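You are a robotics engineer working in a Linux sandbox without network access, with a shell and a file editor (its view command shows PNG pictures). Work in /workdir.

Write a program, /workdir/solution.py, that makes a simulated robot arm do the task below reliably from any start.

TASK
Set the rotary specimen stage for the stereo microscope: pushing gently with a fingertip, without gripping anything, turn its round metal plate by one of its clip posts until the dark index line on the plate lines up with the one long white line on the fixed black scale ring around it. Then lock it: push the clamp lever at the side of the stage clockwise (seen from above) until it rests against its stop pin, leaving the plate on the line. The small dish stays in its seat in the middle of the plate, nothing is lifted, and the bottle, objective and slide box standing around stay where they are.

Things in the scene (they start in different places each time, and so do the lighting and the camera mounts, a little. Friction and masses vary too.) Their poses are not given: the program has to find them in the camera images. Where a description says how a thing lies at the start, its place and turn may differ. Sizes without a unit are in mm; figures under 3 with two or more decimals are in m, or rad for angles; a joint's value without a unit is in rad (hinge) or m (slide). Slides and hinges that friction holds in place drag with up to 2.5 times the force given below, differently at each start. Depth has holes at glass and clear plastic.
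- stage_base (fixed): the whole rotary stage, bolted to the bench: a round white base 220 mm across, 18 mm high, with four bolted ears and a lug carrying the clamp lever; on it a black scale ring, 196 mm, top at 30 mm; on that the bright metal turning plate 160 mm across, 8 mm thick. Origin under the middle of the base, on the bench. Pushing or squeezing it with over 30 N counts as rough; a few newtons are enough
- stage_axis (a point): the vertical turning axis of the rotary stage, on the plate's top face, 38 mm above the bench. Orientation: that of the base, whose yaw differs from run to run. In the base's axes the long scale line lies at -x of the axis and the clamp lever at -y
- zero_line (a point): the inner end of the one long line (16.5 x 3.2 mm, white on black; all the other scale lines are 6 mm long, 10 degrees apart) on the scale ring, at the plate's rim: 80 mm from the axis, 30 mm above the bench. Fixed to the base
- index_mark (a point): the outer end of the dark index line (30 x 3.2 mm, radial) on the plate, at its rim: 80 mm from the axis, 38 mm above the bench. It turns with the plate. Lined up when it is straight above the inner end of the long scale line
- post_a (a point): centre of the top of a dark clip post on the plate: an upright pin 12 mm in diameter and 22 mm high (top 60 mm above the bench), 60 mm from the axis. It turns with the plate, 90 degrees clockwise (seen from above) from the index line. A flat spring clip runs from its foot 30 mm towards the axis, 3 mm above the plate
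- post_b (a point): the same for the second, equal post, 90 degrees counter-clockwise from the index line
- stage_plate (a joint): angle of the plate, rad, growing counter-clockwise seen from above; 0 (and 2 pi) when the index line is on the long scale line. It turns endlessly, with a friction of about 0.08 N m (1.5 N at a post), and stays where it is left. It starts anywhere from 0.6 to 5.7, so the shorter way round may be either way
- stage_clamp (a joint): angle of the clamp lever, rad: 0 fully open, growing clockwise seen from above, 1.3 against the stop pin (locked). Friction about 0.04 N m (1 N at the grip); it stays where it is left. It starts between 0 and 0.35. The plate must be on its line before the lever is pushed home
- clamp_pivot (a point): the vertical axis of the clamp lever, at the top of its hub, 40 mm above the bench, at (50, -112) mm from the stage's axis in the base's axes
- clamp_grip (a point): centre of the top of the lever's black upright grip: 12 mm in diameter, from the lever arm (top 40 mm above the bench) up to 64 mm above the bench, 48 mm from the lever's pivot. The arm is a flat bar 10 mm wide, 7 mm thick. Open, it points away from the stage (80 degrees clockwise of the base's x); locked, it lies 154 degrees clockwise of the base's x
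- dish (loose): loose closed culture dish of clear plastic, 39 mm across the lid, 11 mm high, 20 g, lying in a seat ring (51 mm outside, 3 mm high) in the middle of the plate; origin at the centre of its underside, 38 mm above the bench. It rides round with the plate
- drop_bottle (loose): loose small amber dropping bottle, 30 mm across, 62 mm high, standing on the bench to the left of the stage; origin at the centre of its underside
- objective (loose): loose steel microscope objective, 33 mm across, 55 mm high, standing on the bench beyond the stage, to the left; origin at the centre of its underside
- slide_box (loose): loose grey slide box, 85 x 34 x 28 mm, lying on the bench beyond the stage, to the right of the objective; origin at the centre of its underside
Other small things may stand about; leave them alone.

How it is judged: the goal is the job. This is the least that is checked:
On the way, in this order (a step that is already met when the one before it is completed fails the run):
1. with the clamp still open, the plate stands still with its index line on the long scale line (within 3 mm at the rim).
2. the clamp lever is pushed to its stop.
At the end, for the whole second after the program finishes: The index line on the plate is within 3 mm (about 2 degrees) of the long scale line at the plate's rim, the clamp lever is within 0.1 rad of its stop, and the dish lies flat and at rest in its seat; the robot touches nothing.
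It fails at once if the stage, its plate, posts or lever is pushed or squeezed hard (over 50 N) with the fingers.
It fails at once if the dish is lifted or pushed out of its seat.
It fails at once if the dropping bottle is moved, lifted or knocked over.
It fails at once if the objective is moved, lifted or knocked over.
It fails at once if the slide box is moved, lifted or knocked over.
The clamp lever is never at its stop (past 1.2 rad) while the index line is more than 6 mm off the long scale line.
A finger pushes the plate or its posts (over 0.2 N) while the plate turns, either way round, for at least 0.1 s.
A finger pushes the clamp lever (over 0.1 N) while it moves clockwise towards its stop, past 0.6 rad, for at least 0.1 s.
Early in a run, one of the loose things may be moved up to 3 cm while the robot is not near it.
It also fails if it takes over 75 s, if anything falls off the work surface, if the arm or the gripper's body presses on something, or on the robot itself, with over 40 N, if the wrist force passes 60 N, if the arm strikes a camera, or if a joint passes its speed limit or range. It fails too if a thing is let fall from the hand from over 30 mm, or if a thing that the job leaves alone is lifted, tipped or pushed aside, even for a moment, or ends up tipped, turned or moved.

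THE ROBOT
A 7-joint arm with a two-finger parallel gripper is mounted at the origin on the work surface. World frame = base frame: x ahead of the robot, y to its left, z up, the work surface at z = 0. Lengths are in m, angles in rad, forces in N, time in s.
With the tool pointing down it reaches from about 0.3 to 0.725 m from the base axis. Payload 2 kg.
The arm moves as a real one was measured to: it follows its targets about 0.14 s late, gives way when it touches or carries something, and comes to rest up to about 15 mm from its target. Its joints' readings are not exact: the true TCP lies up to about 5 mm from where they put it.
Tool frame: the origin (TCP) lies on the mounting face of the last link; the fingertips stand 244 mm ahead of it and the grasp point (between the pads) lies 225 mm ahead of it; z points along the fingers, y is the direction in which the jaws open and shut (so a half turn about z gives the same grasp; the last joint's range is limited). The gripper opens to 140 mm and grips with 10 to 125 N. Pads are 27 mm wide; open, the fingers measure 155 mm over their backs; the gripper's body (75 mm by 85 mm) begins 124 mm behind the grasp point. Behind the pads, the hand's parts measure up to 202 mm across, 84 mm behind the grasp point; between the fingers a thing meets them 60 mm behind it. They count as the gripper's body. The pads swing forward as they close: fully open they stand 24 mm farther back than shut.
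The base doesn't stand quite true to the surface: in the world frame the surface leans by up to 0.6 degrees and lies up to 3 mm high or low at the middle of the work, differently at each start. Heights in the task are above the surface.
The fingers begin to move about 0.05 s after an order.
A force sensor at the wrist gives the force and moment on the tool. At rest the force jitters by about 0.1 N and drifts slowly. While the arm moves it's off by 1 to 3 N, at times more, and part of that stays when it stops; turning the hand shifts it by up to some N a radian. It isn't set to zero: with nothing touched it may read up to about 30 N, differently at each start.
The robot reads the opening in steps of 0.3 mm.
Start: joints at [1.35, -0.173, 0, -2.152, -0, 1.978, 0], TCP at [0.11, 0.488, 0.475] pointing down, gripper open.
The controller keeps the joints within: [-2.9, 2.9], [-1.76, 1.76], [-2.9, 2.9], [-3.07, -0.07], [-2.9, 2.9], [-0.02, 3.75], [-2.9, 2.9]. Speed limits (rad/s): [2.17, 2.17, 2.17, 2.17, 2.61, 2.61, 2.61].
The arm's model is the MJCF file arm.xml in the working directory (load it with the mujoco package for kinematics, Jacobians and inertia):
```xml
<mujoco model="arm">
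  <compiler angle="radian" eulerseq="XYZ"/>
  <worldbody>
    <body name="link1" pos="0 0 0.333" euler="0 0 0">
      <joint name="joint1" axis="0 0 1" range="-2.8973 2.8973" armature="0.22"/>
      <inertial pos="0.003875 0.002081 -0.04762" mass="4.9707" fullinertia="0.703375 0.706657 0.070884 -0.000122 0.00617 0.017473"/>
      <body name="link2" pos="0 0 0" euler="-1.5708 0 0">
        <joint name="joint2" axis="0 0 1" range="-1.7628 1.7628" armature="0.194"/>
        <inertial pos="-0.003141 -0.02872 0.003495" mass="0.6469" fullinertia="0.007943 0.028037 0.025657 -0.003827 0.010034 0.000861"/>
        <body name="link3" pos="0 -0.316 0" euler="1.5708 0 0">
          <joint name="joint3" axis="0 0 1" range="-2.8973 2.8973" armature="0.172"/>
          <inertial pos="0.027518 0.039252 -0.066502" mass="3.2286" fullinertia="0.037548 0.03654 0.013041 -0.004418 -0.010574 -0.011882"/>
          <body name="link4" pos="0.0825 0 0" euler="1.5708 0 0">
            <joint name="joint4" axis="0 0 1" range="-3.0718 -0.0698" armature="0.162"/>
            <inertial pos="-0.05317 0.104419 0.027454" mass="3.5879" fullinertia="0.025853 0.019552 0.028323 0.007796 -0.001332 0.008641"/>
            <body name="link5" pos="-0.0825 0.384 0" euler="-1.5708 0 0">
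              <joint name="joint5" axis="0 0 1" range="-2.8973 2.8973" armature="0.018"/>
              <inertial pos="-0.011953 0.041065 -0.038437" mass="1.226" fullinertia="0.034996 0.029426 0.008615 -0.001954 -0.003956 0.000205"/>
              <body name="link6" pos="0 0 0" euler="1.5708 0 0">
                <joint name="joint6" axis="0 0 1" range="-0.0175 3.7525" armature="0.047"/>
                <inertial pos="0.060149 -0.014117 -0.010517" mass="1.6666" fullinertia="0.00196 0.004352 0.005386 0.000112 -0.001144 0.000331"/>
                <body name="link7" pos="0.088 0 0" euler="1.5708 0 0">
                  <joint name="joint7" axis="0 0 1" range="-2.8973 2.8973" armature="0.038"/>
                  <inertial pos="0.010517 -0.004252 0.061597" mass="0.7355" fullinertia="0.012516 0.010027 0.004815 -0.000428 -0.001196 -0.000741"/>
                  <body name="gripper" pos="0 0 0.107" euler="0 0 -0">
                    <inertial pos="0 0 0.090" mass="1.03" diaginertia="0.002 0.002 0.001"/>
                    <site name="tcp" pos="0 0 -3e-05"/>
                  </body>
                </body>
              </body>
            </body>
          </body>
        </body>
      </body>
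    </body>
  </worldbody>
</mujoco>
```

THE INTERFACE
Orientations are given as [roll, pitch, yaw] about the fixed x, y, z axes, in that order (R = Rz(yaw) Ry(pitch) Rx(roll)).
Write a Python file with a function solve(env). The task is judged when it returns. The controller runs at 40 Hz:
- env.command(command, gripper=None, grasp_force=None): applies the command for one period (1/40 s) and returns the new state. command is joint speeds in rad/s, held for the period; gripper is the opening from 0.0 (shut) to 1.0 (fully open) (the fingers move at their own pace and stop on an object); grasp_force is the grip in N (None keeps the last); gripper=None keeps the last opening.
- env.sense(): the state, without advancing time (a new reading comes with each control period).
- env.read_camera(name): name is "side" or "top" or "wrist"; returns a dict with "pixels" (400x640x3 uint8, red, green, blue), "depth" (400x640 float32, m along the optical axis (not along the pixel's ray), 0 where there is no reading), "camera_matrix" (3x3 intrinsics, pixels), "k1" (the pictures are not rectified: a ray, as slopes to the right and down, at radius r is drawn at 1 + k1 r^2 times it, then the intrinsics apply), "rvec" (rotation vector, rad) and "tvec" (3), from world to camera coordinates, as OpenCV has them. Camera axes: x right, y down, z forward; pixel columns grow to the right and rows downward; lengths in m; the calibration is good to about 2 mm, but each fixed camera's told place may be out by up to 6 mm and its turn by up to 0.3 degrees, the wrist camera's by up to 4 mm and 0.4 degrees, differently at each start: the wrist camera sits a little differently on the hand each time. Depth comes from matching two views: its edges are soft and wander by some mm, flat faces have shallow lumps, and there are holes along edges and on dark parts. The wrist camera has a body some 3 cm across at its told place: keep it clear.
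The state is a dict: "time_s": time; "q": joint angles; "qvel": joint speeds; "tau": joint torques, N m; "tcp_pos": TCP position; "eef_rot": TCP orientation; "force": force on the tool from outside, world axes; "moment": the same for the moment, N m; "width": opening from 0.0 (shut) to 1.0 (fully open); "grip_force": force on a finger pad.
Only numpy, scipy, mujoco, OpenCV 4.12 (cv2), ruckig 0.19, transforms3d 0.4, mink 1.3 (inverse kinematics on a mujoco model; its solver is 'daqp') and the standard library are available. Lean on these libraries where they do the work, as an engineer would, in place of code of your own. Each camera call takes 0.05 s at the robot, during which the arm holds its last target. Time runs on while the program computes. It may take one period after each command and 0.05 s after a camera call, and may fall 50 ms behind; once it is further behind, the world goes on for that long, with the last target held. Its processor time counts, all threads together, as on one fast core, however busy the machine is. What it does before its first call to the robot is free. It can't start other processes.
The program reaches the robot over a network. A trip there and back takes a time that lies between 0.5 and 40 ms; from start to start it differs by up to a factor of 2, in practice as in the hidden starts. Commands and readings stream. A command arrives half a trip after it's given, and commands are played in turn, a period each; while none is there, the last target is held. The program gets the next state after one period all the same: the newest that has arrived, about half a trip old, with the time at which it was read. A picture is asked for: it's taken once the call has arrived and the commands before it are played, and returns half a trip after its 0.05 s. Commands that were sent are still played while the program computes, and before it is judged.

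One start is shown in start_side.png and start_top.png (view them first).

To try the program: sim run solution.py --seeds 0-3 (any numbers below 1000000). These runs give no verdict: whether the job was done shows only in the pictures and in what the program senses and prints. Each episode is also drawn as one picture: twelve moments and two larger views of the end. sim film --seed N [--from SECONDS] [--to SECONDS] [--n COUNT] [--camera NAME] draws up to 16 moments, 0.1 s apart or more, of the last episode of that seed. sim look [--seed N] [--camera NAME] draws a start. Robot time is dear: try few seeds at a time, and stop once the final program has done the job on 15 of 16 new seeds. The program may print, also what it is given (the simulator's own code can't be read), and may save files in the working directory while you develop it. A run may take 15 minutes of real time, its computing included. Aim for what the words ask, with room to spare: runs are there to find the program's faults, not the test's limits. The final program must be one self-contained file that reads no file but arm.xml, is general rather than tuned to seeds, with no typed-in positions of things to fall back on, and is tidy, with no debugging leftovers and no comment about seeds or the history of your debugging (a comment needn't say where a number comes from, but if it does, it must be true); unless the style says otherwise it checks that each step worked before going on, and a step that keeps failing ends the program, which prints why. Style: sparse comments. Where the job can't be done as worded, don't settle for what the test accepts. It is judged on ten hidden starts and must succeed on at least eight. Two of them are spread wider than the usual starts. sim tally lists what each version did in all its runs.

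View /workdir/start_side.png

View /workdir/start_top.png

```bash
cd /workdir; ls -la; sim --help; sim run --help; sim look --help; sim film --help; nproc; python -V
```

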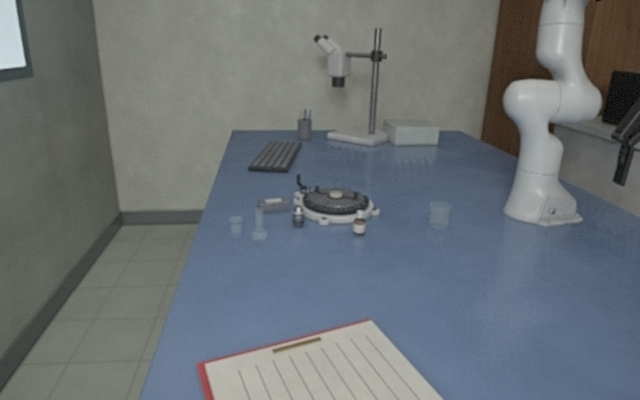

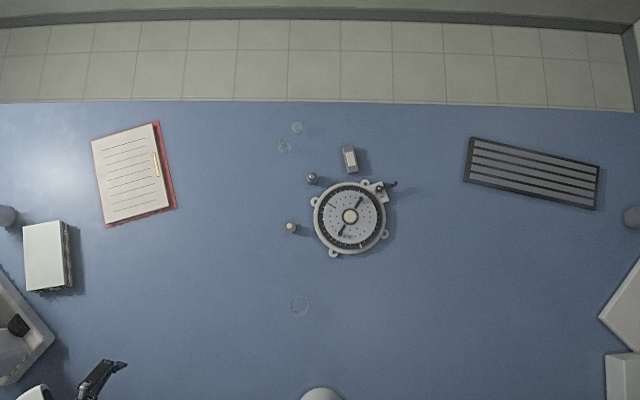

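```text
total 644
drwxr-xr-x  3 agent agent   4096 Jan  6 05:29 .
drwxr-xr-x 23 root  root    4096 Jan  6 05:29 ..
-rw-r--r--  1 agent agent   2530 Jan  1  1970 arm.xml
drwxr-xr-x  2 agent agent   4096 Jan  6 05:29 pics
-rw-r--r--  1 agent agent 310383 Jan  1  1970 start_side.png
-rw-r--r--  1 agent agent 328908 Jan  1  1970 start_top.png
usage: sim [-h] {run,look,film,tally} ...

positional arguments:
  {run,look,film,tally}

options:
  -h, --help            show this help message and exit
usage: sim run [-h] [--seeds SEEDS] [--film] program

positional arguments:
  program

options:
  -h, --help     show this help message and exit
  --seeds SEEDS
  --film
usage: sim look [-h] [--seed SEED] [--camera CAMERA]

options:
  -h, --help       show this help message and exit
  --seed SEED
  --camera CAMERA
usage: sim film [-h] [--seed SEED] [--from START] [--to STOP] [--n N]
                [--camera CAMERA]

options:
  -h, --help       show this help message and exit
  --seed SEED
  --from START
  --to STOP
  --n N
  --camera CAMERA
4
Python 3.13.15
```

```bash
cd /workdir; for s in 0 1 2; do sim look --seed $s --camera top; done; sim look --seed 0 --camera wrist; ls pics; sim tally
```

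```text
picture: /workdir/pics/look_1.png
picture: /workdir/pics/look_2.png
picture: /workdir/pics/look_3.png
picture: /workdir/pics/look_4.png
look_1.png
look_2.png
look_3.png
look_4.png
no runs yet
```

View /workdir/pics/look_1.png

View /workdir/pics/look_2.png

View /workdir/pics/look_3.png

View /workdir/pics/look_4.png

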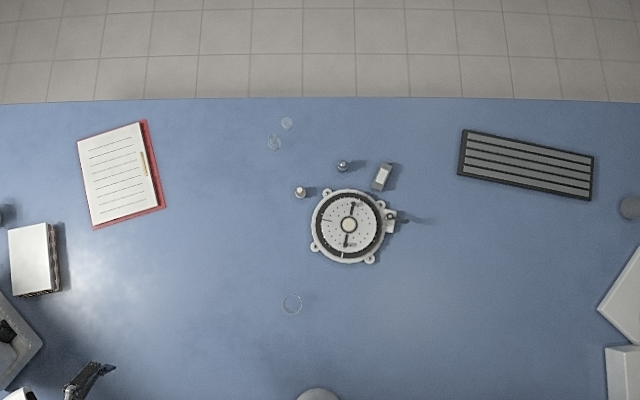

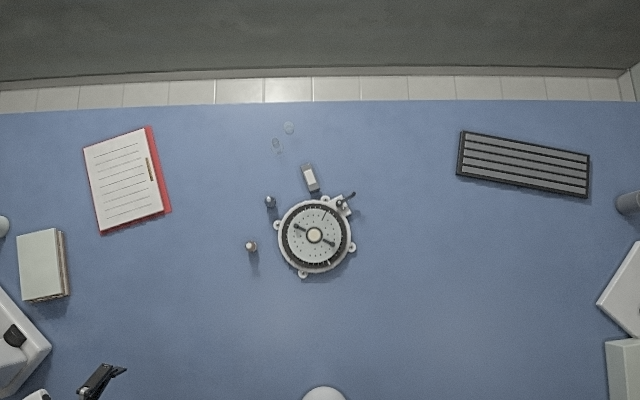

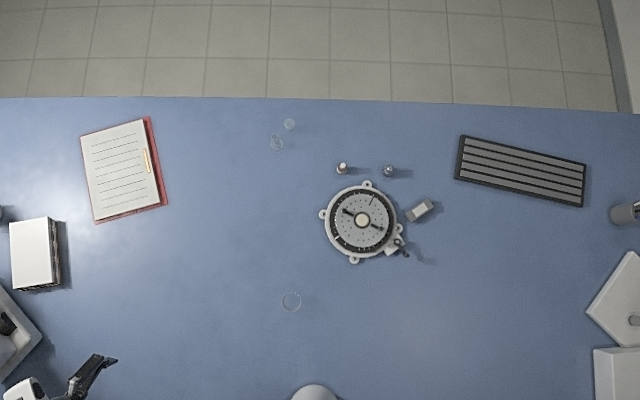

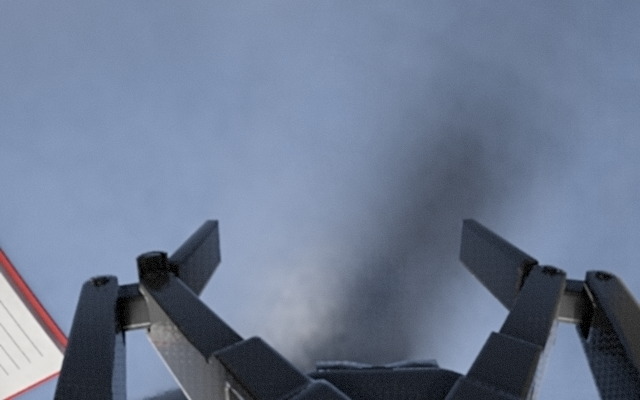

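```bash
cd /workdir; mkdir -p dev data; cat > dev/explore.py <<'E'
import numpy as np, mujoco, cv2, pickle, time
from scipy.spatial.transform import Rotation as Rot
m=mujoco.MjModel.from_xml_path('arm.xml'); d=mujoco.MjData(m)
def fk(q):
    d.qpos[:]=q; mujoco.mj_kinematics(m,d); mujoco.mj_comPos(m,d)
    J=np.zeros((6,7)); mujoco.mj_jacSite(m,d,J[:3],J[3:],0)
    return d.site_xpos[0].copy(), d.site_xmat[0].reshape(3,3).copy(), J
def ik(p,R,q):
    q=q.copy()
    for _ in range(100):
        a,B,J=fk(q); e=np.r_[p-a,Rot.from_matrix(R@B.T).as_rotvec()]
        dq=np.linalg.pinv(J)@e; N=np.eye(7)-np.linalg.pinv(J)@J
        q+=0.3*(dq+N@(np.array([0,0,-q[2],0,0,0,0])))
    return q
def solve(env):
    s=env.sense(); print(s); qt=np.array(s['q']); log=[]; pics=[]
    def snap(n):
        c=env.read_camera(n); pics.append((n,c,env.sense()))
    for n in ('top','side','wrist'): snap(n)
    def go(p,yaw,T):
        nonlocal qt
        R=Rot.from_euler('xyz',[np.pi,0,yaw]).as_matrix()
        q1=ik(np.array(p),R,qt); q0=qt.copy(); n=int(T*40)
        for i in range(n+30):
            u=min(1,(i+1)/n); u=u**3*(10-15*u+6*u*u); q=q0+(q1-q0)*u
            s=env.command((q-qt)*40,gripper=0.0); qt=q; log.append((qt.copy(),s))
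        print(p,s['tcp_pos']-p,s['q']-qt,s['force'])
    go([0.5,-0.06,0.48],0,3); snap('wrist'); snap('top'); snap('side')
    go([0.48,-0.06,0.40],0,1.5); snap('wrist')
    go([0.48,-0.06,0.35],0,1.5); snap('wrist');snap('top'); snap('side')
    go([0.52,-0.06,0.35],0,1.5); snap('wrist')
    go([0.52,-0.02,0.35],0,1.5); snap('wrist')
    go([0.52,-0.06,0.35],1.2,2); snap('wrist')
    go([0.52,-0.06,0.35],-1.2,3); snap('wrist');snap('top'); snap('side')
    pickle.dump((log,pics),open('data/ex_%d.pkl'%time.time(),'wb'))
E
sim run dev/explore.py --seeds 0; ls data pics
```

```text
seed 0: ran (21.41 s, 0.05 s of it while the program computed)
  peaks (forces smoothed over 0.04 s; joint_speed as a share of its limit): {'wrist_N': 0.91, 'joint_speed': 0.57}
  printed:
    {'time_s': 0.0, 'q': array([ 1.34999126e+00, -1.72867050e-01, -1.38758769e-03, -2.15119895e+00,
           -3.24332962e-07,  1.97828304e+00,  1.64431824e-05]), 'qvel': array([-1.39003788e-03, -9.12707503e-04, -1.46421047e-03, -8.62350411e-06,
            8.42580952e-04,  2.08800660e-03,  8.31538127e-06]), 'tau': array([  0.12479845, -25.80482967,   0.02624595,  23.88658587,
             0.63554877,   2.573944  ,  -0.03708248]), 'tcp_pos': array([0.11024274, 0.48785928, 0.47505612]), 'eef_rot': array([-3.14135428e+00,  4.90271714e-05,  1.34860805e+00]), 'force': array([  4.05732312,   7.83815791, -13.13146461]), 'moment': array([ 0.20450138, -0.24785145, -0.08641028]), 'grip_force': 0.0, 'width': 1.0005}
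    [0.5, -0.06, 0.48] [-0.00273501  0.00350586 -0.0046164 ] [ 2.46343496e-02 -6.98820514e-03 -1.77235510e-02 -1.96037219e-02
      9.57174090e-06  1.33327595e-02  1.08100948e-02] [  4.81543083   6.68006959 -13.3381804 ]
    [0.48, -0.06, 0.4] [0.00174376 0.00346723 0.000234  ] [ 2.54519297e-02  5.49034945e-03 -1.77380979e-02  8.86906440e-03
      4.34681239e-07 -1.24952777e-02  1.57598975e-02] [  4.82280492   6.88805948 -13.1810493 ]
    [0.48, -0.06, 0.35] [0.00126384 0.00361509 0.00130963] [ 2.54413399e-02  1.42404559e-03 -1.77130027e-02  7.53730587e-03
      1.97334948e-05 -1.39457060e-02  1.57427826e-02] [  4.9676847    6.98840735 -12.93975935]
    [0.52, -0.06, 0.35] [-0.00489923  0.00222653 -0.0017784 ] [ 1.59650148e-02 -1.23548995e-02 -1.27847230e-02 -2.24457974e-02
      1.67614368e-05  1.65701625e-02  6.27162737e-03] [  4.86650114   6.93221374 -13.15953903]
    [0.52, -0.02, 0.35] [-0.00213582 -0.00212587 -0.00176384] [-6.02013319e-03 -3.93729178e-03  1.76912910e-03 -1.17837614e-02
      7.71962586e-06  1.43532498e-02 -2.00337739e-02] [  5.09186582   7.0099239  -13.12029371]
    [0.52, -0.06, 0.35] [-0.00454051  0.00549748 -0.00177815] [ 1.62118186e-02 -1.23494721e-02 -6.67957031e-03 -2.24364633e-02
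      1.93973329e-05  1.65650110e-02  1.95262618e-02] [  4.11042609   7.75385486 -13.50314927]
    [0.52, -0.06, 0.35] [-0.00467859  0.00425424 -0.00178902] [ 1.37863150e-02 -1.23406277e-02 -6.66664002e-03 -2.24471429e-02
      2.19191925e-06  1.65460124e-02 -1.32800376e-02] [  4.29971767   6.04463506 -13.25672168]
seed 0 drawn, picture: /workdir/pics/film_1_0.png
1 run
data:
ex_1799213440.pkl

pics:
film_1_0.png
look_1.png
look_2.png
look_3.png
look_4.png
```

```bash
cd /workdir; cat > dev/v.py <<'E'
import pickle,glob,cv2,numpy as np
from scipy.spatial.transform import Rotation as Rot
np.set_printoptions(precision=4,suppress=True,linewidth=150)
log,pics=pickle.load(open(glob.glob('data/ex_*')[0],'rb'))
W=[]
for n,c,s in pics:
    R=cv2.Rodrigues(np.array(c['rvec']))[0]; p=-R.T@np.ravel(c['tvec'])
    print(n,p,np.ravel(c['camera_matrix'])[[0,2,4,5]],c['k1'], list(c))
    if n=='wrist':
        T=Rot.from_euler('xyz',s['eef_rot']).as_matrix(); print('  ',T.T@(p-s['tcp_pos']),(T.T@R.T).ravel(),s['width']); W.append(c)
cv2.imwrite('pics/a.png',np.vstack([np.hstack([W[i]['pixels'],W[i+1]['pixels']]) for i in (1,3,6)])[...,::-1])
D=[cv2.applyColorMap(np.clip((c['depth']-lo)/(hi-lo)*255,0,255).astype('u1'),cv2.COLORMAP_TURBO) for c,lo,hi in ((W[1],.1,.5),(W[3],.1,.4),(pics[0][1],0.9,1.4),(W[2],.1,.4))]
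cv2.imwrite('pics/b.png',np.vstack([np.hstack(D[:2]),np.hstack(D[2:])]))
E
python dev/v.py
```

View /workdir/pics/a.png

View /workdir/pics/b.png

View /workdir/pics/film_1_0.png

```text
top [ 0.415  -0.0153  1.1932] [398.7838 321.3378 398.7838 194.1903] -0.09294924344186568 ['pixels', 'depth', 'camera_matrix', 'k1', 'rvec', 'tvec']
side [0.759  1.0699 0.4297] [426.8483 320.1191 426.8483 198.5188] -0.06283375723586207 ['pixels', 'depth', 'camera_matrix', 'k1', 'rvec', 'tvec']
wrist [0.1091 0.4168 0.4545] [361.0152 314.209  361.0152 191.9733] -0.07221442539625017 ['pixels', 'depth', 'camera_matrix', 'k1', 'rvec', 'tvec']
   [-0.0696  0.0145  0.0205] [-0.0009  0.9785  0.2065 -1.     -0.001   0.0008  0.001  -0.2065  0.9785] 1.0005
wrist [ 0.4277 -0.0707  0.4547] [361.0152 314.209  361.0152 191.9733] -0.07221442539625017 ['pixels', 'depth', 'camera_matrix', 'k1', 'rvec', 'tvec']
   [-0.0696  0.0145  0.0205] [-0.0008  0.9785  0.2064 -1.     -0.001   0.0008  0.001  -0.2064  0.9785] 0.0
top [ 0.415  -0.0153  1.1932] [398.7838 321.3378 398.7838 194.1903] -0.09294924344186568 ['pixels', 'depth', 'camera_matrix', 'k1', 'rvec', 'tvec']
side [0.759  1.0699 0.4297] [426.8483 320.1191 426.8483 198.5188] -0.06283375723586207 ['pixels', 'depth', 'camera_matrix', 'k1', 'rvec', 'tvec']
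wrist [ 0.4119 -0.0704  0.3803] [361.0152 314.209  361.0152 191.9733] -0.07221442539625017 ['pixels', 'depth', 'camera_matrix', 'k1', 'rvec', 'tvec']
   [-0.0696  0.0145  0.0205] [-0.0008  0.9785  0.2065 -1.     -0.001   0.0008  0.001  -0.2065  0.9785] 0.0
wrist [ 0.4114 -0.0703  0.3313] [361.0152 314.209  361.0152 191.9733] -0.07221442539625017 ['pixels', 'depth', 'camera_matrix', 'k1', 'rvec', 'tvec']
   [-0.0696  0.0145  0.0205] [-0.0009  0.9785  0.2064 -1.     -0.001   0.0008  0.001  -0.2064  0.9785] 0.0
top [ 0.415  -0.0153  1.1932] [398.7838 321.3378 398.7838 194.1903] -0.09294924344186568 ['pixels', 'depth', 'camera_matrix', 'k1', 'rvec', 'tvec']
side [0.759  1.0699 0.4297] [426.8483 320.1191 426.8483 198.5188] -0.06283375723586207 ['pixels', 'depth', 'camera_matrix', 'k1', 'rvec', 'tvec']
wrist [ 0.4456 -0.0721  0.3273] [361.0152 314.209  361.0152 191.9733] -0.07221442539625017 ['pixels', 'depth', 'camera_matrix', 'k1', 'rvec', 'tvec']
   [-0.0696  0.0145  0.0205] [-0.0008  0.9785  0.2064 -1.     -0.001   0.0008  0.001  -0.2064  0.9785] 0.0
wrist [ 0.4487 -0.0378  0.3272] [361.0152 314.209  361.0152 191.9733] -0.07221442539625017 ['pixels', 'depth', 'camera_matrix', 'k1', 'rvec', 'tvec']
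   [-0.0695  0.0145  0.0205] [-0.0009  0.9785  0.2065 -1.     -0.0011  0.0008  0.001  -0.2065  0.9785] 0.0
wrist [ 0.5032 -0.1245  0.3277] [361.0152 314.209  361.0152 191.9733] -0.07221442539625017 ['pixels', 'depth', 'camera_matrix', 'k1', 'rvec', 'tvec']
   [-0.0696  0.0145  0.0205] [-0.0008  0.9785  0.2065 -1.     -0.001   0.0008  0.001  -0.2065  0.9785] 0.0
wrist [0.4755 0.003  0.3274] [361.0152 314.209  361.0152 191.9733] -0.07221442539625017 ['pixels', 'depth', 'camera_matrix', 'k1', 'rvec', 'tvec']
   [-0.0696  0.0145  0.0205] [-0.0009  0.9785  0.2064 -1.     -0.0011  0.0008  0.001  -0.2064  0.9785] 0.0
top [ 0.415  -0.0153  1.1932] [398.7838 321.3378 398.7838 194.1903] -0.09294924344186568 ['pixels', 'depth', 'camera_matrix', 'k1', 'rvec', 'tvec']
side [0.759  1.0699 0.4297] [426.8483 320.1191 426.8483 198.5188] -0.06283375723586207 ['pixels', 'depth', 'camera_matrix', 'k1', 'rvec', 'tvec']
```

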